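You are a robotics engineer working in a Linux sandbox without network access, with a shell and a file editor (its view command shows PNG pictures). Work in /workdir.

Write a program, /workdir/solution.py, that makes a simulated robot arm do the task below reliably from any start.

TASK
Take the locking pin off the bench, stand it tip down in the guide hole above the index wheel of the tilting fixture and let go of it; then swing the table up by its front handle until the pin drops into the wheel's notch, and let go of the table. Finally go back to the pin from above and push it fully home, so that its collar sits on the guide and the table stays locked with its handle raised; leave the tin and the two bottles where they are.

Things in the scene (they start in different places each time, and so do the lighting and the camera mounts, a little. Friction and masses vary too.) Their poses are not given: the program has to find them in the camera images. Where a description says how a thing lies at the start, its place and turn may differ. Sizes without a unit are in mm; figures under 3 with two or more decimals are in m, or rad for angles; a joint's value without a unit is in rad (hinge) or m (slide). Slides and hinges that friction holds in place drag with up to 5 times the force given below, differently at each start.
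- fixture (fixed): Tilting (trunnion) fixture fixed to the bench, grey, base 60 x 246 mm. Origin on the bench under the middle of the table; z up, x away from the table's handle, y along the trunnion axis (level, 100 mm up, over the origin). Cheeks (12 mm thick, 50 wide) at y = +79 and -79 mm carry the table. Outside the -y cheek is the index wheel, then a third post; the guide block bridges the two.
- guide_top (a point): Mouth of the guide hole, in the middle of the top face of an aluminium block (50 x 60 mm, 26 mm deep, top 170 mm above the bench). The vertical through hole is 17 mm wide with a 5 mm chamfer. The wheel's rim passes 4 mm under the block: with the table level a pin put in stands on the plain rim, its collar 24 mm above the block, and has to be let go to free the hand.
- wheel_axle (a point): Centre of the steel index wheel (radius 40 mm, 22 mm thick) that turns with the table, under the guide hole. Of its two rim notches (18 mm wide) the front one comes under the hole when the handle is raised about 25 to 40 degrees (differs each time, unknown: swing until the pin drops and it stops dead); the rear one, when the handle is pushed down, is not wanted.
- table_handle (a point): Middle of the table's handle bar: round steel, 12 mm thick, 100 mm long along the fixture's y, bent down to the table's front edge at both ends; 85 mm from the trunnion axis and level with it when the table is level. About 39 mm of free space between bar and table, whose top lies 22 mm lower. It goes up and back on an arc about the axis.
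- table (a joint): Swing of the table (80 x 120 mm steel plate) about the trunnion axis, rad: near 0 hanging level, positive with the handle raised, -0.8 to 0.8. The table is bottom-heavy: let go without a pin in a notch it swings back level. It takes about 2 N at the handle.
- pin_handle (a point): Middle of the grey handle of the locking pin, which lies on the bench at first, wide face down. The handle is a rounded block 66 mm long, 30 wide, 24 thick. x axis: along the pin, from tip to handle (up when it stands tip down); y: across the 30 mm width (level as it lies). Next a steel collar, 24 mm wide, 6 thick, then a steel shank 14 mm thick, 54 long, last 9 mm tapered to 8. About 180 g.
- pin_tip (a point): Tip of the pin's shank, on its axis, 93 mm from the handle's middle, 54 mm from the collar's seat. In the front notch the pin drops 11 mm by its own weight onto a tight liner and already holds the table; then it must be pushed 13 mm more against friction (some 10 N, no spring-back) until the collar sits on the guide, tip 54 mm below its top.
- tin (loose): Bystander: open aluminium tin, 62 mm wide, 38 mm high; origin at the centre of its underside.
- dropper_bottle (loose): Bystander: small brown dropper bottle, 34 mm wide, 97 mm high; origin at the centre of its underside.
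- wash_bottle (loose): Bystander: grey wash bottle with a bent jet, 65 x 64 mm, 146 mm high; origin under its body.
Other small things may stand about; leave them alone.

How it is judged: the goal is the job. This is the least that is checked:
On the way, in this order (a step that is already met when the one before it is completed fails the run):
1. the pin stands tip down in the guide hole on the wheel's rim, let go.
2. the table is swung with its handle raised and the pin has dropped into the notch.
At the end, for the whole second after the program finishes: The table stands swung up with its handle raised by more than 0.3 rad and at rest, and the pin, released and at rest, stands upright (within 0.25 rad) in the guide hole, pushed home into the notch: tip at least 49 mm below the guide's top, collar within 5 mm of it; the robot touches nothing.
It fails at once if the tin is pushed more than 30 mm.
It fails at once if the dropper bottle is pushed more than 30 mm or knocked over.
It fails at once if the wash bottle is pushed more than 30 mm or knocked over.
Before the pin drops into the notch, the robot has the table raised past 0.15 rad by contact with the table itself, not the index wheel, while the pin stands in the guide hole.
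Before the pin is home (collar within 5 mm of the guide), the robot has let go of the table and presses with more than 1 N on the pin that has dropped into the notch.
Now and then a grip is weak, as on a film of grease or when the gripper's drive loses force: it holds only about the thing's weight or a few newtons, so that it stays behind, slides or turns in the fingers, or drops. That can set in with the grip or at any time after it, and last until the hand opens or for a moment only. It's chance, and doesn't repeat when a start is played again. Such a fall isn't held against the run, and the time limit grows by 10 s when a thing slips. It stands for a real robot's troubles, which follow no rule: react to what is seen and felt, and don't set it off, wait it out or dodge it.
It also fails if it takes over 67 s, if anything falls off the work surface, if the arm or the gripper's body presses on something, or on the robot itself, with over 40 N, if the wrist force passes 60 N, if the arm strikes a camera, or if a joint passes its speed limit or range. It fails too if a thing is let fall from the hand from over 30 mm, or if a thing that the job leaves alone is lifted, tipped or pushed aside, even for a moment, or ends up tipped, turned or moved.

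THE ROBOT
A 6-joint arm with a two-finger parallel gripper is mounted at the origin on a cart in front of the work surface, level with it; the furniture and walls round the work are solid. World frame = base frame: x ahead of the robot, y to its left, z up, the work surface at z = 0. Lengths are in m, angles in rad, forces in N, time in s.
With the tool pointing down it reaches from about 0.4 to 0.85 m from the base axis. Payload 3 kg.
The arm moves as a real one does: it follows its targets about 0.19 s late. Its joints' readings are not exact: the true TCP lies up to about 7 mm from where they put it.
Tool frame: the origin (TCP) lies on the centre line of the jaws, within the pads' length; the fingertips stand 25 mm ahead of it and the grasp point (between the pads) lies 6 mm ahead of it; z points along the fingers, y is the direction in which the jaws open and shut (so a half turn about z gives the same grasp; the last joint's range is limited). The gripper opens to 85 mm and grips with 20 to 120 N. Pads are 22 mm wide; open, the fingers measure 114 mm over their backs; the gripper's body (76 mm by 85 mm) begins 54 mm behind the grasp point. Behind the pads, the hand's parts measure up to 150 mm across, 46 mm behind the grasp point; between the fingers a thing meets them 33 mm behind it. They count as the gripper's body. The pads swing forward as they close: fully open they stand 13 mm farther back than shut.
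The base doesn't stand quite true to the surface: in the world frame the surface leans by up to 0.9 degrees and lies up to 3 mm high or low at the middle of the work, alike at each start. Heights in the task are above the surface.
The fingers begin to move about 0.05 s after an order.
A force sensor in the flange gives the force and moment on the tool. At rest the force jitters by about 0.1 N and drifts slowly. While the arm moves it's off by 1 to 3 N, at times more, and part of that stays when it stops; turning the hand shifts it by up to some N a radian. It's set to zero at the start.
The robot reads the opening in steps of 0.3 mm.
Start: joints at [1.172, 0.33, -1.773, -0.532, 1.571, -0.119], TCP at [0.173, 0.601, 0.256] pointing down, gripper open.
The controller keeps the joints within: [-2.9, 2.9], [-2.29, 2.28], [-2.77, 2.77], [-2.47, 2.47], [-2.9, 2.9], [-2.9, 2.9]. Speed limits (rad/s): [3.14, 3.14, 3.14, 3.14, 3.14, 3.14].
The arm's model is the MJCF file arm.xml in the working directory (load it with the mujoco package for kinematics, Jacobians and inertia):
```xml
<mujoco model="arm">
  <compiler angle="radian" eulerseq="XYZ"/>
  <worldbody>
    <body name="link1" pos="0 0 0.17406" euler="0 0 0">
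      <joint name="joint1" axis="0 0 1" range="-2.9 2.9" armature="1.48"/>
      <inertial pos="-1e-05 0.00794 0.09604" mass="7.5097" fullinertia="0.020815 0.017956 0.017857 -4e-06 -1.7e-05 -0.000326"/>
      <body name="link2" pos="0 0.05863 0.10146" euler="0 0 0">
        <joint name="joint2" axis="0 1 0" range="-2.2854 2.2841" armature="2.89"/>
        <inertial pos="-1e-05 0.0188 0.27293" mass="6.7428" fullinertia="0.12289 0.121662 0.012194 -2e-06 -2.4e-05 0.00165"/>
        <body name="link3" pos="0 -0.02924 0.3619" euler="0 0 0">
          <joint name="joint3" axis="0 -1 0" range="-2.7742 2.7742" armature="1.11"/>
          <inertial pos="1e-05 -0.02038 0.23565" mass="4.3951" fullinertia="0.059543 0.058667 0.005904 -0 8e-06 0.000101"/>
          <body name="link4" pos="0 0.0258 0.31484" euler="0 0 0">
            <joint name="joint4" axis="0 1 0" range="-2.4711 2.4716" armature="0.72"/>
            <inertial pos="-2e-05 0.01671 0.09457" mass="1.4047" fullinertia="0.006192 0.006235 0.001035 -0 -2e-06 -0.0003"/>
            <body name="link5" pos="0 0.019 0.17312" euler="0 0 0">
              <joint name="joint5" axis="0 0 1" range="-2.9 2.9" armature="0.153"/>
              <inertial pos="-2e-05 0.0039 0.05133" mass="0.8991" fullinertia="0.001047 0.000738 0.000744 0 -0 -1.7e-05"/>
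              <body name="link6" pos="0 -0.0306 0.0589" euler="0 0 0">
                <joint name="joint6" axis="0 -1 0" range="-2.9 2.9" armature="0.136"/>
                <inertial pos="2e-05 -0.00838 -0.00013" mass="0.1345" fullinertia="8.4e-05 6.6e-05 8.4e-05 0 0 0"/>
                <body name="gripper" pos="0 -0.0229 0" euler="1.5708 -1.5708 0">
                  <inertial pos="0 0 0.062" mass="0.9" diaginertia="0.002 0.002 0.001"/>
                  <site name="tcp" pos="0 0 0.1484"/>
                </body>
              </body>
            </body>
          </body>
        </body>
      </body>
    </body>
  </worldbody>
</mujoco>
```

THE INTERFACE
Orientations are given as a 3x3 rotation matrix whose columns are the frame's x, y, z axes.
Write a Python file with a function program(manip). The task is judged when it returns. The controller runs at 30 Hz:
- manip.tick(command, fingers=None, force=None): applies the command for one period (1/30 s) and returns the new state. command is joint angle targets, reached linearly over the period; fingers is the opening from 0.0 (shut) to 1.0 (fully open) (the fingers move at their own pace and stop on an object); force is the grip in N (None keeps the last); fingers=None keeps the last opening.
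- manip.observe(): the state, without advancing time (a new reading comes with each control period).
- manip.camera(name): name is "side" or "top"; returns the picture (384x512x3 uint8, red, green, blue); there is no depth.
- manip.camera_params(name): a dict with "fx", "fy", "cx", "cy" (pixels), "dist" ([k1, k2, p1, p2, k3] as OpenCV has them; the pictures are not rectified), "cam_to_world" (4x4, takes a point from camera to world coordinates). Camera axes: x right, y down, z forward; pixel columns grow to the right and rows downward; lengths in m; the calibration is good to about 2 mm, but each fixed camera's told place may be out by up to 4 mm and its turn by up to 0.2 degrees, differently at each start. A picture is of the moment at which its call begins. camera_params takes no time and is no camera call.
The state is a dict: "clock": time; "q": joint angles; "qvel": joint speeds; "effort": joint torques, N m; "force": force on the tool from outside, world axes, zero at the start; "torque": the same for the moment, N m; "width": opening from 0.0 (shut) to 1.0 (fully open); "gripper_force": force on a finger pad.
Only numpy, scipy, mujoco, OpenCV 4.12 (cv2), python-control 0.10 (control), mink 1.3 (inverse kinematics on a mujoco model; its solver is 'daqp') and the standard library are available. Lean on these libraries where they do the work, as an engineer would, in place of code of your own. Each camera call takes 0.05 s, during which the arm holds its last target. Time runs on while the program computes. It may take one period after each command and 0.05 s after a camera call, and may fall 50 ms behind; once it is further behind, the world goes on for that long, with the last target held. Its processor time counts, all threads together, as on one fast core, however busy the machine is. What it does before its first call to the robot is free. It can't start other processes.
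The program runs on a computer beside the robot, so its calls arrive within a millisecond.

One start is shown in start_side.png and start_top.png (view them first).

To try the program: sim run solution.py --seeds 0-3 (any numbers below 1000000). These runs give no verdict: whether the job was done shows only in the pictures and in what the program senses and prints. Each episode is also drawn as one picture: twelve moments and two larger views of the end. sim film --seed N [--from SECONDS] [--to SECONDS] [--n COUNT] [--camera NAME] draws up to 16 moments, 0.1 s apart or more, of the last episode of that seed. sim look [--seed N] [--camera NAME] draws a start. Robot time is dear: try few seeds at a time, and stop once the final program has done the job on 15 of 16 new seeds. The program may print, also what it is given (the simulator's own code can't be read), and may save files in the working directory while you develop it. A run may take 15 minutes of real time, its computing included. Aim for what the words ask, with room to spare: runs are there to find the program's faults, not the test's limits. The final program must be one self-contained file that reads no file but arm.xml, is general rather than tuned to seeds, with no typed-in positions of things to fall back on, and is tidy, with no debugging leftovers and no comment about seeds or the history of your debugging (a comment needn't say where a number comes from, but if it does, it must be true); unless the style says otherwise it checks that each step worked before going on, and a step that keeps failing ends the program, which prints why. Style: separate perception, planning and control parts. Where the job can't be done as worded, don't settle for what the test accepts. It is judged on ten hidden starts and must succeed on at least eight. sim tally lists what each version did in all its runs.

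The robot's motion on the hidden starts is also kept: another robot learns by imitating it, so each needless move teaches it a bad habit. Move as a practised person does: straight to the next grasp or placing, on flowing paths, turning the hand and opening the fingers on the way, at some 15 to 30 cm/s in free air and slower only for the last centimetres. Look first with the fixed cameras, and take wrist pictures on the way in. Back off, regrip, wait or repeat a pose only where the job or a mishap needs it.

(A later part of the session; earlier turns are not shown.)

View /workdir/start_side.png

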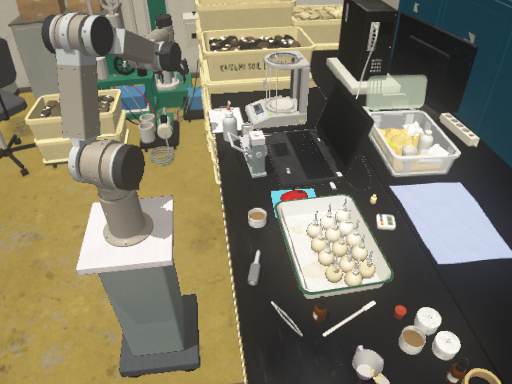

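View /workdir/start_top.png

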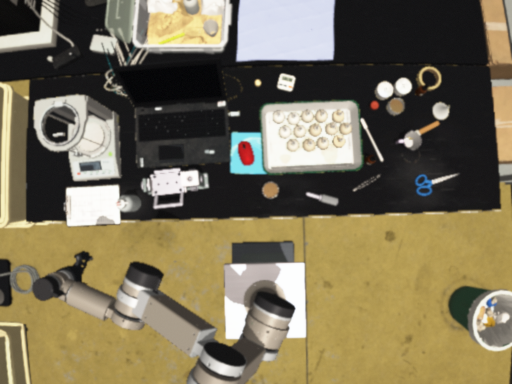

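```bash
cd /workdir; python - <<'E'
s=open('src/a_head.py').read()
a=s.index('    finger = ['); b=s.index('    return [body,')
s=s[:a]+'''    finger = [
        box((-11, 11), (y, y + 7), (z - 12, z + 25)),
        box((-5, 5), (y + 7, y + 13), (z - 20, z + 19)),
        box((-12, 12), (y + 3, y + 30), (z - 20, z - 29)),
        np.vstack([box((-15, 15), (y + 4, y + 12), (z - 16,)), box((-15, 15), (4, 20), (-76,))]),
        np.vstack([box((-12, 12), (y + 20, y + 30), (z - 25,)), box((-12, 12), (53, 65), (-73,))]),
    ]
    body = np.vstack([box((-30, 30), (-18, 18), (-63,)), rod(2, (0, 0, 0), (-80, 40), (-145, 37))])
'''+s[b:]
s=s.replace("PAD_HALF_WIDTH = 0.011\n","").replace("import Rotation, Slerp","import Rotation").replace("import itertools\n","import itertools\nfrom collections import deque\n")
a=s.index('def angle_between'); b=s.index('def pad_setback'); s=s[:a]+s[b:]
open('src/a_head.py','w').write(s)

s=open('src/b_perc.py').read()
s=s.replace("margin, backdrop=None):","margin, backdrop=None, screens=()):")
s=s.replace('''        outline = cv2.convexHull(np.round(camera.project(points)).astype(np.int32))
''','''        outline = camera.outline(points)
''').replace('''        rows, columns = np.nonzero(mask)
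''','''        for screen in screens:
            cv2.fillConvexPoly(mask, camera.outline(screen), 0)
        rows, columns = np.nonzero(mask)
''').replace('''    def plan_view(''','''    def outline(self, points):
        return cv2.convexHull(np.round(self.project(points)).astype(np.int32))

    def plan_view(''')
a=s.index('FIXTURE_PATCHES = ['); b=s.index('class Window')
s=s[:a]+'''BASE_PATCHES = [
    box((-30, 30), (-146, 100), (0, 10)),
    box((-25, 25), (73, 85), (10, 122)),
    box((-25, 25), (73, 85), (122,)),
]
FIXTURE_PATCHES = BASE_PATCHES + TABLE_PATCHES + TOWER_PATCHES
PIN_PATCHES = [
    rod(0, (0, 0, 0), (-93, 4), (-84, 7), (-39, 7)),
    rod(0, (0, 0, 0), (-39, 12), (-33, 12)),
    np.vstack([box((-33, 33), (-11, 11), (-8, 8)), box((-30, 30), (-15, 15), (-8, 8)),
               box((-30, 30), (-11, 11), (-12, 12))]),
]


def pin_as_seen(camera, pin, sunk):
    """The pin's patches, less a sunk length of shank, plus the handle's faces turned to the camera."""
    eye = pin.inverse().apply(camera.pose.p)
    shank, collar, handle = PIN_PATCHES
    shank = np.maximum(shank, (min(PIN_TIP[0] + sunk, -0.040), -1, -1))
    patches = [shank, collar, handle, box((-30, 30), (-12, 12), (12 * np.sign(eye[2]),))]
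    if eye[0] > 0:
        patches.append(box((33,), (-12, 12), (-9, 9)))
    return placed(patches, pin)


def with_hand(camera, hand, opening, between):
    """Patches of the gripper and of what is between its fingers, far ones first."""
    body, *links = placed(hand_patches(opening), hand)
    near, far = links[:len(links) // 2], links[len(links) // 2:]
    if hand.inverse().apply(camera.pose.p)[1] < 0:
        near, far = far, near
    return [body, *far[::-1], *between, *near]


'''+s[b:]
s=s.replace('''def nudged(''','''def cost(misfit):
    """The same robust measure that fit() minimises."""
    return np.sum(np.sqrt(1 + (misfit / OUTLIER) ** 2) - 1)


def nudged(''').replace("f_scale=20","f_scale=OUTLIER").replace('class Camera:','OUTLIER = 20  # brightness levels of misfit beyond which a pixel counts less\n\n\nclass Camera:')
s=s.replace('''def fit(misfit, count, steps=12):
    """Robust least squares from zero, over''','''def fit(misfit, start):
    """Robust least squares over''').replace("np.eye(count)","np.eye(len(x))").replace("np.zeros(count), jacobian","start, jacobian").replace("max_nfev=steps","max_nfev=10").replace("nudged(guess, x))), 3)","nudged(guess, x))), np.zeros(3))")
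open('src/b_perc.py','w').write(s)
E
cat > src/c_scene.py <<'E'

class Clutter:
    """Map of whatever stands on the dark bench, taken to be HEIGHT high."""
    HEIGHT = 0.052
    CELL = 0.002
    SIZE = 300

    def __init__(self, camera, picture, pin):
        self.corner = np.array([*(pin.p[:2] - self.CELL * self.SIZE / 2), self.HEIGHT])
        brightness = picture.max(2)
        outline = camera.outline(pin.apply(np.vstack(PIN_PATCHES)))
        bench_shade = np.percentile(Window(camera, brightness, pin.apply(PIN_PATCHES[2]), 8).values, 25)
        cv2.fillConvexPoly(brightness, outline, 0)
        cv2.polylines(brightness, [outline], True, 0, 3)
        view = camera.plan_view(brightness, self.corner, (self.SIZE, self.SIZE), self.CELL)
        dark = np.uint8(view < bench_shade + 30)
        labels = cv2.connectedComponents(cv2.morphologyEx(dark, cv2.MORPH_OPEN, np.ones((7, 7))))[1]
        around_pin = np.uint8(labels == labels[self.SIZE // 2, self.SIZE // 2])
        bench = cv2.fillConvexPoly(np.zeros_like(dark), cv2.convexHull(cv2.findNonZero(around_pin)), 1)
        things = cv2.morphologyEx(bench & (1 - dark), cv2.MORPH_OPEN, np.ones((9, 9)))
        self.distances = self.CELL * (distance_transform_edt(1 - things) - distance_transform_edt(things))

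    def clearance(self, points):
        """Least distance from the points to the clutter; negative inside it."""
        cells = (points[:, :2] - self.corner[:2]) / self.CELL
        beside = map_coordinates(self.distances, cells.T, order=1, mode="nearest")
        return np.maximum(beside, points[:, 2] - self.HEIGHT).min()


@dataclass
class StandingPin:
    """The pin in the guide: the depth of its tip and the place of its top."""
    depth: float
    top: np.ndarray


class Perception:
    """Finds the fixture and the pin, and watches them while the job goes on."""
    NAMES = ("top", "side")
    SIDE_WEIGHT = np.array([0.5, 0.3, 0.0])

    def __init__(self, manip, kinematics):
        self.fixture_search = ShapeSearch(FIXTURE_PATCHES, AXLE_HEIGHT, 60)
        self.pin_search = ShapeSearch(PIN_PATCHES, PIN_THICKNESS / 2, 48)
        self.manip, self.kinematics = manip, kinematics
        self.cameras = {name: Camera(manip.camera_params(name)) for name in self.NAMES}
        self.pictures, self.images, self.states, self.backdrops = {}, {}, {}, {}
        self.fixture = None
        self.hand_error = np.zeros(3)  # where the hand is seen, less where the joints put it

    def look(self):
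        for name in self.NAMES:
            self.states[name] = self.manip.observe()
            self.pictures[name] = self.manip.camera(name)
            self.images[name] = whiteness(self.pictures[name])

    def find_fixture(self):
        """Locate the fixture, and shift the cameras' told places so that they agree on its guide."""
        top, image = self.cameras["top"], self.images["top"]
        guess = self.fixture_search.candidates(top, image, 1)[0].shifted(-AXLE_HEIGHT * UP)
        pose, quality = fit_on_bench(top, image, FIXTURE_PATCHES, guess)
        if quality < 0.75:
            raise StepFailed("the fixture is not to be seen")
        shifts = {name: self._guide_shift(name, pose) for name in self.NAMES}
        agreed = shifts["top"] + self.SIDE_WEIGHT * (shifts["side"] - shifts["top"])
        for name, camera in self.cameras.items():
            camera.pose = camera.pose.shifted(agreed - shifts[name])
        self.fixture = pose.shifted(agreed)
        self.backdrops = dict(self.images)
        print('fixture', self.fixture.p, 'yaw %.2f q %.2f' % (pose.R[1, 0], quality), shifts['side']) #D
        return self.fixture

    def _guide_shift(self, name, fixture):
        """Where one camera sees the guide, as a level shift of the given fixture pose."""
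        def misfit(x, window):
            return window.misfit(placed(FIXTURE_PATCHES, nudged(fixture, (*x, 0))))

        shift = np.zeros(2)
        for part, margin in ((np.vstack(TOWER_PATCHES), 4), (GUIDE_BLOCK, 2)):
            window = Window(self.cameras[name], self.images[name], nudged(fixture, (*shift, 0)).apply(part), margin)
            shift = fit(partial(misfit, window=window), shift).x
        return np.append(shift, 0) / 1000

    def find_lying_pin(self):
        """Pose of the pin on the bench, or None."""
        top, image = self.cameras["top"], self.images["top"]
        fits = [fit_on_bench(top, image, PIN_PATCHES, guess) for guess in self.pin_search.candidates(top, image, 3)]
        pose, quality = max(fits, key=lambda item: item[1])
        print('pin', pose.p, pose.R[:2, 0], 'q %.2f' % quality) #D
        if quality < 0.8:
            return None
        other, quality = fit_on_bench(self.cameras["side"], self.images["side"], PIN_PATCHES, pose)
        if quality > 0.75 and np.linalg.norm(other.p - pose.p) < 0.010:
            pose = pose.shifted(self.SIDE_WEIGHT * (other.p - pose.p))
        return pose

    def clutter_around(self, pin):
        return Clutter(self.cameras["top"], self.pictures["top"], pin)

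    def _windows(self, points, margin, backdrops):
        """Both cameras' views of some points, less what the arm hides."""
        return {name: Window(self.cameras[name], self.images[name], points, margin, backdrops.get(name),
                             self.kinematics.link_hulls(self.states[name]["q"])) for name in self.NAMES}

    def _hands(self):
        """The hand's pose by the joints and its opening, as each picture was taken."""
        return {name: (self.kinematics.forward(state["q"]), state["width"] * FULL_OPENING + 0.001)
                for name, state in self.states.items()}

    def find_held_pin(self, expected):
        """The pin's pose in the tool frame, however it has turned or slid between the pads."""
        hands = self._hands()
        pivot = np.array([0, 0, 0.016])
        doubt = np.repeat(np.diag([1.5, 1.5, 1.5, 0.3, 0.6, 0.0]), 25, axis=0)

        def in_hand(x):
            swing = turn((0, np.radians(x[5]), 0))
            return Pose(pivot - swing @ pivot, swing) @ expected @ level_pose(x[3] / 1000, 0, x[4] / 1000, 0)

        def misfit(x, windows):
            parts = [doubt @ x]
            for name, window in windows.items():
                hand, opening = hands[name]
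                hand = hand.shifted(self.hand_error + x[:3] / 1000)
                pin = pin_as_seen(window.camera, hand @ in_hand(x), 0.0)
                parts.append(window.misfit(with_hand(window.camera, hand, opening, pin)))
            return np.concatenate(parts)

        def windows_for(guesses):
            hand, opening = hands["side"]
            pins = [in_hand(x).apply(np.vstack(PIN_PATCHES)) for x in guesses]
            return self._windows(hand.apply(np.vstack(hand_patches(opening)[1:] + pins)), 4, self.backdrops)

        def refined(x):
            return fit(partial(misfit, windows=windows_for([x])), x).x

        best = refined(np.zeros(6))
        slips = [np.r_[best[:3], slide, 0, angle] for slide in (0, -18) for angle in range(-104, 105, 16)]
        wide = partial(misfit, windows=windows_for(slips))
        rival = min(slips, key=lambda x: cost(wide(x)))
        print('held', np.round(best, 1), cost(wide(best)), rival[3:], cost(wide(rival))) #D
        if abs(rival[5] - best[5]) > 12 or cost(wide(rival)) < cost(wide(best)):
            best = min(best, refined(rival), key=lambda x: cost(wide(x)))
            print('  ->', np.round(best, 1), cost(wide(best))) #D
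        self.hand_error = self.hand_error + best[:3] / 1000
        return in_hand(best)

    def find_standing_pin(self, upright):
        """The pin in the guide, turned about as the rotation upright says, or None if it is not there."""
        hands = self._hands()
        waist = 0.015
        guide = self.fixture.apply(GUIDE)
        windows = self._windows(guide + box((-22, 22), (-22, 22), (5, 105)), 2, self.backdrops)
        doubt = np.repeat(np.diag([0.6, 0.6, 0.0]), 25, axis=0)

        def pose(x):
            R = turn(np.radians((x[0], x[1], 0))) @ upright
            return Pose(guide - waist * UP + R[:, 0] * (waist - PIN_TIP[0] - x[2] / 1000), R)

        def misfit(x, names=self.NAMES, present=True):
            parts = [doubt @ x]
            for name in names:
                window, (hand, opening) = windows[name], hands[name]
                patches = with_hand(window.camera, hand.shifted(self.hand_error), opening, [])
                if present:
                    patches += pin_as_seen(window.camera, pose(x), x[2] / 1000)
                parts.append(window.misfit(patches))
            return np.concatenate(parts)

        guesses = [np.array([0.0, lean, depth]) for lean in (-5, 0, 5) for depth in (10, 30, 41, 54)]
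        best = fit(misfit, min(guesses, key=lambda x: cost(misfit(x, ["side"])))).x
        there, absent = (cost(misfit(best, ["side"], present)) for present in (True, False))
        print('standing', np.round(best, 1), '%.0f %.0f' % (there, absent)) #D
        if absent < 1.5 * there + 30 or np.hypot(*best[:2]) > 15:
            return None
        return StandingPin(best[2] / 1000, pose(best).apply(PIN_TOP))

    def table_angle(self):
        """The table's swing, from where its handle shows."""
        def table(angle):
            R = turn((0, angle, 0))
            return self.fixture @ Pose(AXLE_HEIGHT * (UP - R @ UP), R)

        def misfit(degrees):
            patches = (placed(BASE_PATCHES, self.fixture) + placed(TABLE_PATCHES, table(np.radians(degrees[0])))
                       + placed(TOWER_PATCHES, self.fixture))
            return np.concatenate([window.misfit(patches) for window in windows.values()])

        guesses = np.arange(-42.0, 43.0, 6.0)
        swept = np.vstack([table(angle).apply(np.vstack(BAR_ENDS + BAR_ROOTS)) for angle in np.radians(guesses)])
        windows = self._windows(swept, 2, {})
        return np.radians(fit(misfit, min(guesses[:, None], key=lambda x: cost(misfit(x)))).x[0])

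E
python - <<'E'
s=open('/workdir/src/a_head.py').read()
s=s.replace("from dataclasses import dataclass\n","from dataclasses import dataclass\nfrom functools import partial\n").replace("from scipy.optimize","from scipy.ndimage import distance_transform_edt, map_coordinates\nfrom scipy.optimize")
open('/workdir/src/a_head.py','w').write(s)
s=open('/workdir/src/b_perc.py').read()
a=s.index('def fit('); b=s.index('def cost(')
s=s[:a]+'''def fit(misfit, start):
    """Robust least squares over parameters of which 1 is a small change."""
    def jacobian(step):
        here = misfit(start + step)
        return np.column_stack([(misfit(start + step + 0.2 * e) - here) / 0.2 for e in np.eye(len(step))])

    result = least_squares(lambda step: misfit(start + step), np.zeros(len(start)), jacobian, loss="soft_l1",
                           f_scale=OUTLIER, x_scale=5, ftol=2e-3, xtol=None, max_nfev=10)
    result.x += start
    return result


'''+s[b:]
open('/workdir/src/b_perc.py','w').write(s)
s=open('/workdir/src/d_plan.py').read()
s=s.replace("    LIMITS = np.array([2.9, 2.28, 2.77, 2.47, 2.9, 2.9]) - 0.04\n","")
a=s.index('    def elbow_room'); b=s.index('def timed_path')
s=s[:a]+'''    def posture(self, pose):
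        """Elbow-up joint angles for a pose, clear of the base and the wrist's singularity, or None."""
        bearing = np.arctan2(pose.p[1], pose.p[0])
        spin = (bearing - np.arctan2(pose.R[1, 1], pose.R[0, 1]) + np.pi / 2) % (2 * np.pi) - np.pi
        q = self.inverse(pose, np.array([bearing, 0.4, -2.2, -1.03, np.pi / 2, np.clip(spin, -2.8, 2.8)]))
        if q is None or np.sin(q[4]) < 0.25:
            return None
        self.forward(q)
        return q if np.hypot(*self.data.body("link4").xpos[:2]) > 0.17 else None

    def link_hulls(self, q):
        """Rough convex bounds of the arm's links, from the shoulder to the flange."""
        self.forward(q)
        joints = [self.data.body(name).xpos + radius * BALL for name, radius in
                  (("link2", 0.09), ("link3", 0.10), ("link4", 0.075), ("link5", 0.048), ("link6", 0.05))]
        wrist_cap = self.data.body("link5").xpos + self.data.body("link5").xmat.reshape(3, 3) @ (0, 0.035, 0.059)
        return [np.vstack(pair) for pair in zip(joints, joints[1:-1])] + [
            np.vstack([*joints[-2:], wrist_cap + 0.052 * BALL])]


'''+s[b:]
s=s.replace('class Kinematics:','BALL = np.array([unit(point) for point in box(*[(-1, 0, 1)] * 3) if point.any()])\n\n\nclass Kinematics:')
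s+='''
def plan_path(kinematics, start, poses, end_speed=0.0):
    """Joint targets for one flowing move past the given poses to the last of them."""
    knots = [start]
    for pose in poses:
        q = kinematics.posture(pose)
        if q is None:
            q = kinematics.inverse(pose, knots[-1])
        if q is None:
            raise StepFailed(f"the arm cannot reach {np.round(pose.p, 3)}")
        knots.append(q)
    return timed_path(kinematics, knots, 0.31, end_speed)


@dataclass
class Grasp:
    """A way to take the lying pin: the hand's pose when a fingertip just meets the bench."""
    hand: Pose
    opening: float
    approach: np.ndarray
    room: float


def fixture_clearance(fixture, points):
    """Least distance from the points to the fixture's bounding box; negative inside it."""
    corners = np.vstack(FIXTURE_PATCHES)
    local = fixture.inverse().apply(points)
    return np.maximum(corners.min(0) - local, local - corners.max(0)).max(1).min()


def grasp_options(pin, fixture, clutter):
    """Grasps across the handle, best first.

    The fingers are pitched toward the tip, so that the hand shares the quarter
    turn between picking and placing. Beside an obstacle the hand opens less,
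    stands straighter and rolls away from it.
    """
    options = []
    for pitch, roll, opening in itertools.product((35, 25, 15), (0, 7, -7, 14, -14, 20, -20), (0.058, 0.050, 0.044)):
        rolled = pin.R @ turn((np.radians(roll), 0, 0))
        R = rolled @ turn((0, np.pi + np.radians(pitch), 0))
        patches = hand_patches(opening) + [rod(2, (0, 0, 0), (-150, 50), (-260, 50))]
        points = np.vstack([((patch[:, None] + patch) / 2).reshape(-1, 3) for patch in patches]) @ R.T
        up = rolled[:, 2]
        hand = Pose(pin.p + up * (-points[:, 2].min() - pin.p[2]) / up[2], R)
        points += hand.p
        span = PIN_WIDTH + 0.4 * PIN_THICKNESS * abs(np.sin(np.radians(roll)))
        room = min((opening - span) / 2, clutter.clearance(points), fixture_clearance(fixture, points))
        merit = 1000 * min(room, 0.012) + 0.04 * pitch - 0.08 * abs(roll)
        options.append((merit, Grasp(hand, opening, -up, room)))
        options[-1][1].tag = (pitch, roll, opening, round(room, 4), round(clutter.clearance(points), 4)) #D
    return [grasp for _, grasp in sorted(options, key=lambda option: -option[0]) if grasp.room > 0]


def upright_pin(fixture, in_hand):
    """Turn of the pin in the guide that leaves the hand on the table's side, out of the cameras' way."""
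    outward = unit(fixture.apply(GUIDE) * (1, 1, 0))
    return np.column_stack([UP, outward, np.cross(UP, outward)])


def hand_over_guide(fixture, in_hand, pin_turn, height):
    """The hand's pose that puts the pin's tip at a height over the guide hole."""
    pin = Pose(fixture.apply(GUIDE) + height * UP - pin_turn @ PIN_TIP, pin_turn)
    return pin @ in_hand.inverse()


def either_way(pose):
    """The two hand poses that give the same grasp."""
    return pose, Pose(pose.p, pose.R @ turn(np.pi * UP))


def plan_grasp(kinematics, start, pin, fixture, clutter):
    """The best grasp that the arm can both take and bring upright over the guide."""
    for grasp in grasp_options(pin, fixture, clutter):
        ways = []
        for hand in either_way(grasp.hand):
            placing = hand_over_guide(fixture, hand.inverse() @ pin, upright_pin(fixture), 0.0)
            postures = [start, *map(kinematics.posture, (hand, placing))]
            if all(q is not None for q in postures):
                ways.append((np.abs(np.diff(postures, axis=0)).sum(), hand))
        if ways:
            grasp.hand = min(ways, key=lambda way: way[0])[1]
            print('grasp', grasp.tag) #D
            return grasp
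    raise StepFailed("the pin lies where the hand cannot take it")


def plan_from_above(kinematics, start, fixture, point):
    """A hand pose pointing down with its jaws across the handle bar; near the base it leans outward."""
    for lean in np.radians((0, 10, 20)):
        R = fixture.R @ turn((0, lean, 0)) @ np.column_stack([(0, 1, 0), (1, 0, 0), -UP])
        postures = [(kinematics.posture(hand), hand) for hand in either_way(Pose(point, R))]
        ways = [(abs(q[5] - start[5]), hand) for q, hand in postures if q is not None and abs(q[5]) < 2.7]
        if ways:
            return min(ways, key=lambda way: way[0])[1]
    raise StepFailed("the fixture is out of the arm's reach")


def bar_directions(fixture, angle):
    """Directions at the handle bar: away from the trunnion axis, and along the rising arc."""
    R = fixture.R @ turn((0, angle, 0))
    return -R[:, 0], R[:, 2]

'''
s=s.replace("def upright_pin(fixture, in_hand)","def upright_pin(fixture)")
open('/workdir/src/d_plan.py','w').write(s)
E
cat > src/e_ctrl.py <<'E'

# ------------------------------------------------------------------- control

class PinLost(Exception):
    """The pin is not, or no longer, between the fingers."""


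class Arm:
    """Streams targets to the arm and keeps track of what it feels."""
    LEAD = 0.16  # s of the servo's lag that slow moves make up for

    def __init__(self, manip, kinematics):
        self.manip, self.kinematics = manip, kinematics
        self.state = manip.observe()
        self.q = np.array(self.state["q"])
        self.velocity = np.zeros(3)
        self.opening, self.grip = FULL_OPENING, 20.0
        self.forces = deque([self.state["force"]], maxlen=5)
        self.zero = np.zeros(3)

    @property
    def pose(self):
        return self.kinematics.forward(self.state["q"])

    @property
    def target(self):
        return self.kinematics.forward(self.q)

    @property
    def width(self):
        return self.state["width"] * FULL_OPENING

    @property
    def force(self):
        return self.state["force"] - self.zero

    def tare(self):
        self.zero = np.median(self.forces, axis=0)

    def tick(self, q):
        self.q = q
        self.state = self.manip.tick(q, self.opening / FULL_OPENING, self.grip)
        self.forces.append(self.state["force"])

    def wait(self, seconds, until=lambda: False):
        for _ in range(round(seconds / DT)):
            if until():
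                break
            self.tick(self.q)

    def arrive(self, within):
        self.wait(0.6, lambda: np.linalg.norm(self.pose.p - self.target.p) < within)

    def move(self, poses, end_speed=0.0, opening=None, abort=lambda: False):
        """One flowing move, the fingers set half way. Returns False if it was aborted."""
        targets = plan_path(self.kinematics, self.q, poses, end_speed)
        self.velocity = np.zeros(3)
        for i, q in enumerate(targets):
            if abort():
                self._brake(targets[i:])
                return False
            if opening is not None and 2 * i >= len(targets):
                self.opening = opening
            self.tick(q)
        if end_speed:
            self.velocity = end_speed * unit(self.target.p - self.kinematics.forward(targets[-2]).p)
        return True

    def _brake(self, targets):
        """Slow to rest along the rest of a path."""
        for place in np.cumsum(np.linspace(1, 0, 10)) - 1:
            self.tick(np.array([np.interp(place, range(len(targets)), joint) for joint in targets.T]))

    def _shift(self, offset):
        q = self.kinematics.inverse(self.target.shifted(offset), self.q)
        if q is None:
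            raise StepFailed("the arm is at the end of its reach")
        self.tick(q)

    def glide(self, velocity):
        """One period of straight motion, easing toward a velocity."""
        change = 0.5 * (velocity - self.velocity)
        self.velocity = self.velocity + change
        self._shift(self.velocity * DT + self.LEAD * change)

    def halt(self):
        """Stop where the hand is, taking back the distance by which the target has run ahead."""
        velocity, self.velocity = self.velocity, np.zeros(3)
        self._shift(-(self.LEAD + 2 * DT) * velocity)

    def give_way(self, direction, gain=0.001):
        """A velocity that yields to the force across the direction of travel."""
        across = self.force - direction * (self.force @ direction)
        size = np.linalg.norm(across)
        return gain * across * np.clip(size - 1.5, 0, 15) / max(size, 1.5)


def periods(seconds):
    return range(round(seconds / DT))


def touch_down(arm, direction, floor):
    """Creep on until the fingers meet something at or near a height. Returns the height reached."""
    arm.tare()
    for _ in periods(4):
        height = arm.pose.p[2]
        if -arm.force @ direction > 4.5 or height < floor - 0.014:
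            break
        arm.glide(0.015 * direction + arm.give_way(direction))
    arm.halt()
    return height


def lower_into_guide(arm, depth_of):
    """Lower the held pin, yielding to the chamfer. Returns whether it came to rest on something."""
    arm.tare()
    resting = False
    for _ in periods(5):
        force, depth = arm.force, depth_of(arm.pose)
        nearly_down = depth > DEPTH_ON_RIM - 0.006
        resting = force[2] > 4 and (nearly_down or np.hypot(*force[:2]) < 0.3 * force[2]) or force[2] > 18
        if resting or depth > DEPTH_ON_RIM + 0.006 or not holds_pin(arm):
            break
        speed = (0.012 if nearly_down else 0.026) * np.clip(1.2 - np.linalg.norm(force) / 10, 0, 1)
        arm.glide(-speed * UP + arm.give_way(UP, 0.0015))
    arm.halt()
    return resting


def holds_pin(arm):
    return PIN_THICKNESS - 0.006 < arm.width < PIN_WIDTH + 0.008


def close_on_bar(arm, along_arc):
    """Shut the fingers gently on the fixed bar, letting it centre the hand."""
    arm.tare()
    arm.grip = 20.0
    for _ in periods(2.5):
        if arm.opening < BAR_THICKNESS - 0.002:
            break
        ease = np.clip(1.2 - np.linalg.norm(arm.force) / 10, 0.15, 1)
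        arm.opening -= DT * ease * (0.09 if arm.opening > 0.028 else 0.03)
        arm.glide(arm.give_way(along_arc))
    arm.opening, arm.grip = 0.0, 35.0
    for _ in periods(0.13):
        arm.glide(arm.give_way(along_arc))


def holds_bar(arm):
    return abs(arm.width - BAR_THICKNESS) < 0.005


def swing(arm, fixture, axle_height, goal):
    """Lead the bar along its arc toward an angle, until it stops dead or leaves the fingers."""
    def angle():
        return np.arcsin(np.clip((arm.pose.p[2] - axle_height) / BAR_RADIUS, -1, 1))

    sense = np.sign(goal - angle())
    drags = []
    for i in periods(6):
        if sense * (goal - angle()) < 0 or not holds_bar(arm):
            break
        onward = sense * bar_directions(fixture, angle())[1]
        drags.append(-arm.force @ onward)
        if drags[-1] > 30 or angle() > 0.4 and drags[-1] > np.median(drags) + 9:
            break
        speed = min(0.005 * (i + 1), np.interp(angle(), (0.3, 0.45), (0.055, 0.030)))
        arm.glide(speed * onward + arm.give_way(onward, 0.0005))
    print('swing end %.2f' % angle(), np.round(drags[-3:], 1), np.median(drags or [0]), arm.width) #D
    arm.halt()


def press_home(arm, home):
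    """Press down through the liner's friction onto the hard stop near a height.

    Returns the height reached and whether the stop was felt there.
    """
    arm.tare()
    loads = deque(maxlen=8)
    stopped = False
    for _ in periods(6):
        height, load = arm.pose.p[2], arm.force[2]
        loads.append((height, load))
        stiff = load - loads[0][1] > 7 and loads[-3][0] - height < 0.0004
        stopped = stiff and height < home + 0.006
        if stopped or load > 52 or height < home - 0.008:
            break
        speed = np.interp(load, (3, 10, 25, 45), (0.022, 0.015, 0.012, 0.004))
        arm.glide(-speed * UP + arm.give_way(UP, 0.0003))
    print('press end', height, height - home, load, stopped) #D
    arm.halt()
    return height, stopped

E
cat > src/f_job.py <<'E'

# ----------------------------------------------------------------------- job

class Job:
    """The three steps of the task, each checked and tried again if it has not worked."""
    TRIES = 3
    HOVER = 0.040
    TRAVEL_HEIGHT = 0.27

    def __init__(self, manip):
        self.kinematics = Kinematics()
        self.eyes = Perception(manip, self.kinematics)
        self.arm = Arm(manip, self.kinematics)
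        self.out_of_view = self.arm.pose
        self.eyes.look()
        self.fixture = self.eyes.find_fixture()
        self.guide = self.fixture.apply(GUIDE)
        self.upright = upright_pin(self.fixture)

    def run(self):
        self.stand_pin_in_guide()
        pin = self.raise_table()
        self.push_pin_home(pin)

    def at_height(self, pose, height):
        return pose.shifted(max(height - pose.p[2], 0.0) * UP)

    def pin_in_guide(self):
        """Look for the pin in the guide; None unless it is in at least as far as the wheel's rim."""
        self.eyes.look()
        pin = self.eyes.find_standing_pin(self.upright)
        return pin if pin and pin.depth > DEPTH_ON_RIM - 0.008 else None

    def stand_pin_in_guide(self):
        pin = self.eyes.find_lying_pin()
        for _ in range(self.TRIES):
            if pin is None:
                raise StepFailed("the pin is not to be seen on the bench")
            try:
                self.insert(self.pick_up(pin))
                return
            except PinLost as loss:
                print(f"{loss}; looking for it")
            self.back_away()
            if self.pin_in_guide():
                return
            pin = self.eyes.find_lying_pin()
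            if pin is None:
                self.arm.move([self.at_height(self.arm.target, 0.32), self.out_of_view])
                self.eyes.look()
                pin = self.eyes.find_lying_pin()
        raise StepFailed("the pin keeps escaping the fingers")

    def back_away(self):
        """Open the empty hand and draw it back, so that the cameras can see."""
        arm = self.arm
        arm.opening = 0.058
        hand = arm.target
        arm.move([hand.shifted(-np.clip(0.2 - hand.p[2], 0.05, 0.15) * hand.R[:, 2])])
        arm.arrive(0.003)

    def pick_up(self, pin):
        """Take the pin and bring it upright over the guide. Returns its pose in the tool frame."""
        arm = self.arm
        grasp = plan_grasp(self.kinematics, arm.q, pin, self.fixture, self.eyes.clutter_around(pin))
        bench = self.straddle(grasp)
        arm.opening, arm.grip = 0.0, 90.0
        rise = pad_setback(grasp.opening) - pad_setback(PIN_WIDTH) + 0.001
        arm.opening = grasp.opening
        arm.move([arm.target.shifted(-rise * grasp.approach)], opening=0.0)
        arm.wait(0.5, lambda: arm.state["gripper_force"] > 0.7 * arm.grip)
        arm.wait(2 * DT)
        print('t %.1f bench %.4f width %.4f' % (arm.state['clock'], bench, arm.width)) #D
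        if not holds_pin(arm):
            raise PinLost("the fingers missed the pin")
        hand = arm.target
        in_hand = pin_between_pads(hand, pin.shifted(bench * UP))
        hover = hand_over_guide(self.fixture, in_hand, self.upright, self.HOVER)
        lift = np.interp(np.linalg.norm((hover.p - hand.p)[:2]), (0.15, 0.4), (0.34, 0.18))
        if not arm.move([hand.shifted(lift * UP), hover.shifted(0.03 * UP), hover], abort=lambda: not holds_pin(arm)):
            raise PinLost("the pin slipped out on the way")
        return in_hand

    def straddle(self, grasp):
        """Bring the open fingers down to the bench on both sides of the pin. Returns the bench's felt height."""
        arm = self.arm
        slow_from = 0.003 if grasp.room > 0.009 else PIN_THICKNESS
        for sidestep in (0.0, 0.006, -0.006):
            hand = grasp.hand.shifted(sidestep * grasp.hand.R[:, 1])
            way_in = [hand.shifted(-distance * grasp.approach) for distance in (0.06, slow_from)]
            if not sidestep:
                way_in = way_over(self.fixture, arm.target, way_in[0]) + way_in
            arm.move(way_in, end_speed=0.015, opening=grasp.opening)
            bench = touch_down(arm, grasp.approach, hand.p[2]) - grasp.hand.p[2]
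            if bench < 0.006:
                return bench
            print("a finger landed on something; shifting the hand")
            slow_from = PIN_THICKNESS
        raise PinLost("the fingers cannot get down beside the pin")

    def aim_at_guide(self, in_hand):
        """Measure the held pin against the hole, and set it upright again if it has turned.

        Returns its pose in the tool frame and the hand's pose that has its tip in the hole's mouth.
        """
        arm = self.arm
        for _ in range(self.TRIES + 1):
            arm.arrive(0.003)
            self.eyes.look()
            if not holds_pin(arm):
                raise PinLost("the pin slipped out over the guide")
            in_hand = self.eyes.find_held_pin(in_hand)
            pin_turn = arm.target.R @ in_hand.R
            lean = np.degrees(np.arccos(min(pin_turn[2, 0], 1.0)))
            hand = hand_over_guide(self.fixture, in_hand, pin_turn if lean < 3 else self.upright, 0.0)
            hand = hand.shifted(-self.eyes.hand_error)
            if lean < 8:
                return in_hand, hand
            print(f"the pin has turned in the fingers and leans {lean:.0f} degrees; righting it")
            arm.move([hand.shifted(self.HOVER * UP)])
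        raise StepFailed("the pin will not stay upright in the fingers")

    def insert(self, in_hand):
        """Stand the held pin on the wheel's rim and let go of it."""
        arm = self.arm

        def depth_of(hand):
            return self.guide[2] - self.eyes.hand_error[2] - (hand @ in_hand).apply(PIN_TIP)[2]

        for sidestep in (0.0, 0.0, 0.008, -0.008):
            in_hand, mouth = self.aim_at_guide(in_hand)
            mouth = mouth.shifted(sidestep * self.upright[:, 2])
            arm.move([mouth.shifted(0.02 * UP), mouth.shifted(0.006 * UP)], end_speed=0.026)
            resting = lower_into_guide(arm, depth_of)
            print('t %.1f ins' % arm.state['clock'], arm.pose.p - mouth.p, resting, arm.force) #D
            if not holds_pin(arm):
                raise PinLost("the pin slipped out at the guide")
            if depth_of(arm.pose) > DEPTH_ON_RIM - 0.012 and (resting or self.pin_in_guide()):
                arm.opening = 0.056
                arm.wait(0.5, lambda: arm.width > 0.045)
                return
            print("the pin did not go down the hole; aiming again")
            arm.move([self.at_height(arm.target, mouth.p[2] + self.HOVER)])
        raise StepFailed("the pin will not go into the guide hole")

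    def raise_table(self):
        """Swing the table up until the pin holds it. Ends over the pin, and returns it as seen there."""
        arm, angle = self.arm, 0.0
        for _ in range(self.TRIES):
            axle_height = self.take_bar(angle)
            pin = None
            for goal in (0.88, 0.0):
                swing(arm, self.fixture, axle_height, goal)
                pin = self.pin_in_guide()
                if has_dropped(pin) or not holds_bar(arm):
                    break
            arm.opening = 0.044
            arm.wait(0.5, lambda: arm.width > 0.030)
            if has_dropped(pin):
                self.move_over_pin()
            else:
                arm.move([self.at_height(arm.target, 0.23)])
                arm.wait(1.0)
            pin = self.pin_in_guide()
            angle = self.eyes.table_angle()
            print('t %.1f angle %.2f' % (arm.state['clock'], angle)) #D
            if has_dropped(pin) and angle > 0.2:
                return pin
            if has_dropped(pin) and angle < -0.2:
                raise StepFailed("the table swung back and the pin dropped into the rear notch")
            print("the pin is not holding the table; taking the handle again")
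        raise StepFailed("the pin will not drop into the notch")

    def take_bar(self, angle):
        """Grip the handle bar from above. Returns the hand's height for a level table."""
        arm = self.arm
        outward, along_arc = bar_directions(self.fixture, angle)
        bar = self.fixture.p + AXLE_HEIGHT * UP + BAR_RADIUS * outward
        hand = plan_from_above(self.kinematics, arm.q, self.fixture, bar - self.eyes.hand_error * (1, 1, 0))
        way = [hand.shifted(0.05 * UP), hand]
        here = arm.target
        if np.linalg.norm((here.p - bar)[:2]) > 0.05:
            way = [here.shifted(-0.06 * here.R[:, 2]), self.at_height(hand, 0.24), *way]
        arm.move(way, opening=0.040)
        arm.arrive(0.008)
        if not self.pin_in_guide():
            raise StepFailed("the pin is not standing in the guide hole")
        close_on_bar(arm, along_arc)
        print('t %.1f bar' % arm.state['clock'], (arm.pose.p - hand.p) @ self.fixture.R, arm.force, arm.width) #D
        return hand.p[2] - BAR_RADIUS * np.sin(angle)

    def over_pin(self, top):
        """The hand's pose with its shut fingertips on the pin's top."""
        return plan_from_above(self.kinematics, self.arm.q, self.fixture, top + FINGERTIP * UP - self.eyes.hand_error)

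    def move_over_pin(self):
        """Rise from the bar and cross over the pin, which the table's weight tips away from the handle."""
        arm = self.arm
        top = self.fixture.apply(GUIDE + (0.006, 0, PIN_LENGTH - DEPTH_ON_RIM + 0.012))
        hand = self.over_pin(top)
        arm.move([self.at_height(arm.target, hand.p[2] + 0.02), hand.shifted(0.025 * UP), hand], opening=0.0)
        arm.arrive(0.008)

    def push_pin_home(self, pin):
        arm = self.arm
        arm.grip = 60.0
        for _ in range(self.TRIES):
            hand = self.over_pin(pin.top)
            if np.linalg.norm((arm.target.p - hand.p)[:2]) > 0.03:
                self.move_over_pin()
            arm.move([hand.shifted(0.014 * UP), hand.shifted(0.008 * UP)], end_speed=0.022)
            _, stopped = press_home(arm, hand.p[2] - (DEPTH_HOME - pin.depth))
            arm.move([arm.target.shifted(0.05 * UP)])
            arm.arrive(0.003)
            pin = self.pin_in_guide()
            if not has_dropped(pin):
                raise StepFailed("the pin came out of the notch")
            if pin.depth > DEPTH_HOME - (0.006 if stopped else 0.003):
                print('angle %.2f' % self.eyes.table_angle()) #D
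                return
            print("the pin is not home yet; pressing again")
        raise StepFailed("the pin will not go home")


def has_dropped(pin):
    return pin is not None and pin.depth > DEPTH_DROPPED - 0.004


def program(manip):
    try:
        Job(manip).run()
        print("done: the pin is home and the table is locked with its handle raised")
    except StepFailed as failure:
        print(f"stopped: {failure}")
E
python - <<'E'
s=open('/workdir/src/f_job.py').read()
s=s.replace("        arm.opening, arm.grip = 0.0, 90.0\n","        arm.grip = 90.0\n").replace("        arm.opening = grasp.opening\n","").replace("    TRAVEL_HEIGHT = 0.27\n","")
s=s.replace('''    def at_height(self, pose, height):
        return pose.shifted(max(height - pose.p[2], 0.0) * UP)

''','').replace("self.at_height(","raised_to(")
open('/workdir/src/f_job.py','w').write(s)
s=open('/workdir/src/d_plan.py').read()
s=s.replace('''@dataclass
class Grasp''','''def raised_to(pose, height):
    return pose.shifted(max(height - pose.p[2], 0.0) * UP)


def way_over(start, goal):
    """Poses that lead over the fixture and the bottles, unless the goal is close by."""
    if np.linalg.norm((goal.p - start.p)[:2]) < 0.15 and goal.R[:, 2] @ start.R[:, 2] > 0.9:
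        return []
    climb = [raised_to(start, 0.27)] if start.p[2] < 0.24 else []
    return [*climb, raised_to(goal, 0.27)]


@dataclass
class Grasp''').replace('''def upright_pin(''','''def pin_between_pads(hand, pin):
    """The pin's pose in the tool frame once the jaws have centred and squared it."""
    loose = hand.inverse() @ pin
    along = unit(loose.R[:, 0] * (1, 0, 1))
    across = np.array([0.0, np.sign(loose.R[1, 1]), 0.0])
    return Pose(loose.p * (1, 0, 1), np.column_stack([along, across, np.cross(along, across)]))


def upright_pin(''')
open('/workdir/src/d_plan.py','w').write(s)
E
sed -i 's/way_over(self.fixture, /way_over(/' src/f_job.py; sed -i 's/^PIN_WIDTH/PIN_LENGTH = 0.126\nPIN_WIDTH/; /import Rotation/d' src/a_head.py
cat > build.sh <<'E'
cat src/[a-f]_*.py wrap.py > dev.py; cat src/[a-f]_*.py | grep -v '#D$' > solution.py; cat src/[a-f]_*.py > lib.py
E
sh build.sh
cat > t6.py <<'E'
from u import *
from lib import *
import time
K=Kinematics()
class M:
    def __init__(s,L): s.L=L; s.i=0
    def camera_params(s,n): return s.L['p'][n]
    def observe(s): return s.L['img'][s.i][1]
    def camera(s,n): s.i+=1; return s.L['img'][s.i-1][2]
if __name__=='__main__':
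  for s in(1,2,3,4):
    L=pickle.load(open(f'data/e1/r{s}.pkl','rb')); m=M(L); e=Perception(m,K); e.look(); F=e.find_fixture()
    i,hp,hR,gp,gR=L['hover']; m.i=i; e.look(); t=time.process_time(); e.find_held_pin(Pose(gp,gR).inverse()); print(time.process_time()-t)
    for k,n in((1,'absent'),(2,'hover'),(3,'rim held'),(4,'rim'),(5,'stop'),(7,'dropped'),(9,'home')):
        m.i=2*k; e.look(); t=time.process_time(); a=e.table_angle(); t1=time.process_time(); print('%-9s ang %.2f (%.2f s)'%(n,a,t1-t),end=' '); e.find_standing_pin(upright_pin(F))
    print(time.process_time()-t1)
  ims=[]
  for s in range(16):
    d=load(s); m=M({'p':{n:d[n+'_p'] for n in('top','side')},'img':[(n,d['state'],d[n][0]) for n in('top','side')]}); e=Perception(m,K); e.look(); print(s,end=' ');F=e.find_fixture(); P=e.find_lying_pin()
    t=time.process_time(); c=e.clutter_around(P); g=plan_grasp(K,d['state']['q'],P,F,c); print('   ',K.posture(g.hand),time.process_time()-t)
    v=e.cameras['top'].plan_view(d['top'][0],c.corner,(300,300),.002).copy(); v[np.abs(c.distances)<.003]=(255,0,255); ims.append(v[::-1,::-1][50:250])
  cv2.imwrite('pics/v.png',cv2.resize(np.vstack([np.hstack(ims[i:i+4]) for i in range(0,16,4)]),None,fx=1.5,fy=1.5)[...,::-1])
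E
OPENBLAS_NUM_THREADS=1 python t6.py
```

View /workdir/pics/v.png

```text
fixture [0.4704 0.2653 0.    ] yaw 0.28 q 0.95 [ 0.0043 -0.0145  0.    ]
held [ 1.3 -3.5  9.  -5.5  2.9  1. ] 660.0688633706816 [0. 0. 8.] 771.4697406352093
0.222212678
absent    ang 0.03 (0.07 s) standing [-3.7 -7.8 33.5] 90 2
hover     ang 0.05 (0.11 s) standing [ -0.2   1.1 -15.2] 97 273
rim held  ang 0.05 (0.11 s) standing [-0.3  1.6 31. ] 160 347
rim       ang 0.03 (0.08 s) standing [ 0.5  0.8 30.3] 51 340
stop      ang 0.76 (0.09 s) standing [ 0.4 -8.2 40.3] 61 458
dropped   ang 0.55 (0.09 s) standing [ 2.2  4.5 36.5] 80 366
home      ang 0.55 (0.09 s) standing [ 6.3  4.  43.5] 53 352
0.142313417
fixture [0.4526 0.2604 0.    ] yaw -0.02 q 0.95 [-0.003  -0.0006  0.    ]
held [ 3.1 -2.   8.9 -3.4  3.3  0.6] 789.0736282159397 [0. 0. 8.] 899.3668879451928
0.30559439799999977
absent    ang 0.03 (0.09 s) standing [ 2.9  3.9 31.3] 188 1
hover     ang 0.02 (0.09 s) standing [ -0.6   1.6 -17.6] 152 296
rim held  ang 0.02 (0.09 s) standing [-0.3  0.3 30.2] 203 380
rim       ang 0.04 (0.09 s) standing [ 1.3 -9.5 27.9] 82 202
stop      ang 0.74 (0.09 s) standing [ 1.9 -8.8 39.8] 158 315
dropped   ang 0.47 (0.11 s) standing [ 6.1  5.9 35.4] 160 446
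home      ang 0.46 (0.11 s) standing [ 3.4  6.4 49.6] 141 489
0.10037748899999954
fixture [0.4527 0.3051 0.    ] yaw 0.16 q 0.98 [ 0.0014 -0.0079  0.    ]
held [  2.   -8.9   9.  -10.7   3.2   0.1] 949.0172234537249 [-18.   0.   8.] 1049.8009187830269
0.30425384599999994
absent    ang 0.07 (0.10 s) standing [ 7.6 -3.7 30.4] 144 2
hover     ang 0.08 (0.09 s) standing [  1.9   1.4 -13.1] 130 360
rim held  ang 0.10 (0.08 s) standing [ 0.5  2.3 31.5] 208 349
rim       ang 0.10 (0.09 s) standing [-4.5 -8.1 31.7] 56 176
stop      ang 0.76 (0.10 s) standing [ 4.2 -1.1 41.6] 110 232
dropped   ang 0.58 (0.09 s) standing [ 2.7  6.9 60.1] 157 357
home      ang 0.58 (0.09 s) standing [ 3.4  6.3 60.9] 77 328
0.1535646540000002
fixture [0.4519 0.2379 0.    ] yaw -0.02 q 0.98 [ 0.0009 -0.0077  0.    ]
held [-1.1 -3.9  7.7 -7.3  4.4 -0.8] 720.110856236924 [ 0.  0. -8.] 817.234158323485
0.2762497640000001
absent    ang 0.02 (0.12 s) standing [ 5.7  3.8 26.7] 154 13
hover     ang 0.01 (0.08 s) standing [ 0.9  4.3 31.3] 167 161
rim held  ang 0.03 (0.09 s) standing [-0.3 -0.3 30.1] 150 344
rim       ang 0.04 (0.09 s) standing [ 4.4 -4.7 29.5] 86 333
stop      ang 0.73 (0.09 s) standing [ 1.5 -7.7 40.6] 120 385
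dropped   ang 0.47 (0.12 s) standing [11.5  4.9 29.8] 154 369
home      ang 0.46 (0.12 s) standing [-3.3  8.8 57.4] 132 405
0.08372882400000137
0 fixture [0.3931 0.3045 0.    ] yaw -0.05 q 0.92 [-0.0051 -0.0035  0.    ]
pin [ 0.4586 -0.1926  0.012 ] [-0.2398 -0.9708] q 0.98
grasp (35, 20, 0.05, np.float64(0.0065), np.float64(0.0065))
    [-0.8248  0.8018 -2.4308 -1.5561  2.2564  0.8394] 0.09508450100000054
1 fixture [0.4704 0.2653 0.    ] yaw 0.28 q 0.95 [ 0.0043 -0.0145  0.    ]
pin [ 0.4151 -0.237   0.012 ] [-0.5233 -0.8522] q 0.98
grasp (35, 0, 0.058, np.float64(0.014), np.float64(0.0418))
    [-0.9096  0.6783 -2.3716 -1.2379  2.1377  1.1413] 0.09461760900000016
2 fixture [0.4526 0.2604 0.    ] yaw -0.02 q 0.95 [-0.003  -0.0006  0.    ]
pin [ 0.4104 -0.2325  0.012 ] [-0.5191 -0.8547] q 0.97
grasp (35, 0, 0.058, np.float64(0.014), np.float64(0.0455))
    [-0.9105  0.6734 -2.3877 -1.2456  2.1363  1.1347] 0.09201276599999986
3 fixture [0.4527 0.3051 0.    ] yaw 0.16 q 0.98 [ 0.0014 -0.0079  0.    ]
pin [ 0.4031 -0.1786  0.012 ] [-0.3068 -0.9518] q 0.98
grasp (35, 0, 0.058, np.float64(0.014), np.float64(0.0433))
    [-0.8225  0.5914 -2.4269 -1.1177  2.0948  0.9709] 0.08165757500000126
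4 fixture [0.4519 0.2379 0.    ] yaw -0.02 q 0.98 [ 0.0009 -0.0077  0.    ]
pin [ 0.401  -0.2584  0.012 ] [-0.1186 -0.9929] q 0.98
grasp (35, 0, 0.058, np.float64(0.014), np.float64(0.0377))
    [-0.9029  0.5767 -2.1465 -0.6932  1.989   0.6876] 0.0965155039999992
5 fixture [0.4827 0.3067 0.    ] yaw 0.05 q 0.98 [-0.0019 -0.0005  0.    ]
pin [ 0.3897 -0.3166  0.012 ] [-0.6754 -0.7374] q 0.97
grasp (35, 0, 0.058, np.float64(0.014), np.float64(0.0698))
    [-1.0572  0.7102 -2.3033 -1.2286  2.1475  1.1914] 0.09753606900000023
6 fixture [0.4601 0.2683 0.    ] yaw 0.09 q 0.97 [ 0.0034 -0.0007  0.    ]
pin [ 0.4391 -0.2546  0.012 ] [-0.2902 -0.957 ] q 0.97
grasp (35, 7, 0.058, np.float64(0.0134), np.float64(0.0161))
    [-0.8929  0.6543 -2.2421 -1.0379  2.1296  0.8507] 0.07853856500000056
7 fixture [0.4811 0.3131 0.    ] yaw 0.03 q 0.98 [-0.005  -0.0044  0.    ]
pin [ 0.4217 -0.2099  0.012 ] [ 0.1284 -0.9917] q 0.98
grasp (25, 0, 0.058, np.float64(0.0125), np.float64(0.0125))
    [-0.7372  0.5674 -2.2357 -0.8909  1.8482  0.6567] 0.09343487800000005
8 fixture [0.4626 0.345  0.    ] yaw 0.23 q 0.98 [ 0.0014 -0.0123  0.    ]
pin [ 0.3869 -0.2747  0.012 ] [-0.4558 -0.8901] q 0.98
grasp (35, 0, 0.058, np.float64(0.014), np.float64(0.0674))
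    [-0.9927  0.6129 -2.305  -1.0126  2.092   0.9614] 0.0815765939999995
9 fixture [0.4526 0.2796 0.    ] yaw 0.22 q 0.97 [-0.011  -0.0034  0.    ]
pin [ 0.4361 -0.0795  0.012 ] [-0.5082 -0.8612] q 0.98
grasp (35, 0, 0.058, np.float64(0.014), np.float64(0.0202))
    [-0.6193  0.9054 -2.5782 -1.8526  2.1791 -1.6759] 0.0922652020000001
10 fixture [0.4538 0.2796 0.    ] yaw 0.00 q 0.98 [-0.0021  0.0013  0.    ]
pin [ 0.3966 -0.2194  0.012 ] [-0.3046 -0.9525] q 0.98
grasp (35, 0, 0.058, np.float64(0.014), np.float64(0.0491))
    [-0.8923  0.5767 -2.3422 -0.9804  2.0702  0.8932] 0.09320661700000166
11 fixture [0.4183 0.3281 0.    ] yaw -0.04 q 0.92 [0.0056 0.0023 0.    ]
pin [ 0.399  -0.2407  0.012 ] [-0.0503 -0.9987] q 0.98
grasp (35, 0, 0.058, np.float64(0.014), np.float64(0.0372))
    [-0.8759  0.5596 -2.1634 -0.6769  1.9703  0.6472] 0.06959987200000128
12 fixture [0.4453 0.2983 0.    ] yaw 0.01 q 0.98 [-0.0063 -0.0073  0.    ]
pin [ 0.425 -0.257  0.012] [-0.0111 -0.9999] q 0.97
grasp (35, 0, 0.058, np.float64(0.013), np.float64(0.013))
    [-0.8499  0.6044 -2.0469 -0.6004  1.9642  0.6345] 0.08016980300000043
13 fixture [0.466  0.2807 0.    ] yaw 0.04 q 0.98 [-0.0049 -0.0031  0.    ]
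pin [ 0.4122 -0.2449  0.012 ] [-0.3115 -0.9503] q 0.97
grasp (35, 0, 0.058, np.float64(0.014), np.float64(0.0333))
    [-0.8997  0.6026 -2.2506 -0.9145  2.0701  0.893 ] 0.0959071300000005
14 fixture [0.4681 0.2783 0.    ] yaw 0.25 q 0.98 [-0.001  -0.0143  0.    ]
pin [ 0.454  -0.2489  0.012 ] [-0.2615 -0.9652] q 0.97
grasp (35, 20, 0.058, np.float64(0.0094), np.float64(0.0094))
    [-0.9078  0.7533 -2.339  -1.367   2.2485  0.7619] 0.09591460500000082
15 fixture [0.4034 0.2787 0.    ] yaw -0.03 q 0.95 [-0.0006 -0.0085  0.    ]
pin [ 0.4658 -0.2453  0.012 ] [-0.0355 -0.9994] q 0.97
grasp (35, 20, 0.044, np.float64(0.0042), np.float64(0.0042))
    [-0.8728  0.6628 -2.206  -0.9976  2.2045  0.5232] 0.08223575300000263
```

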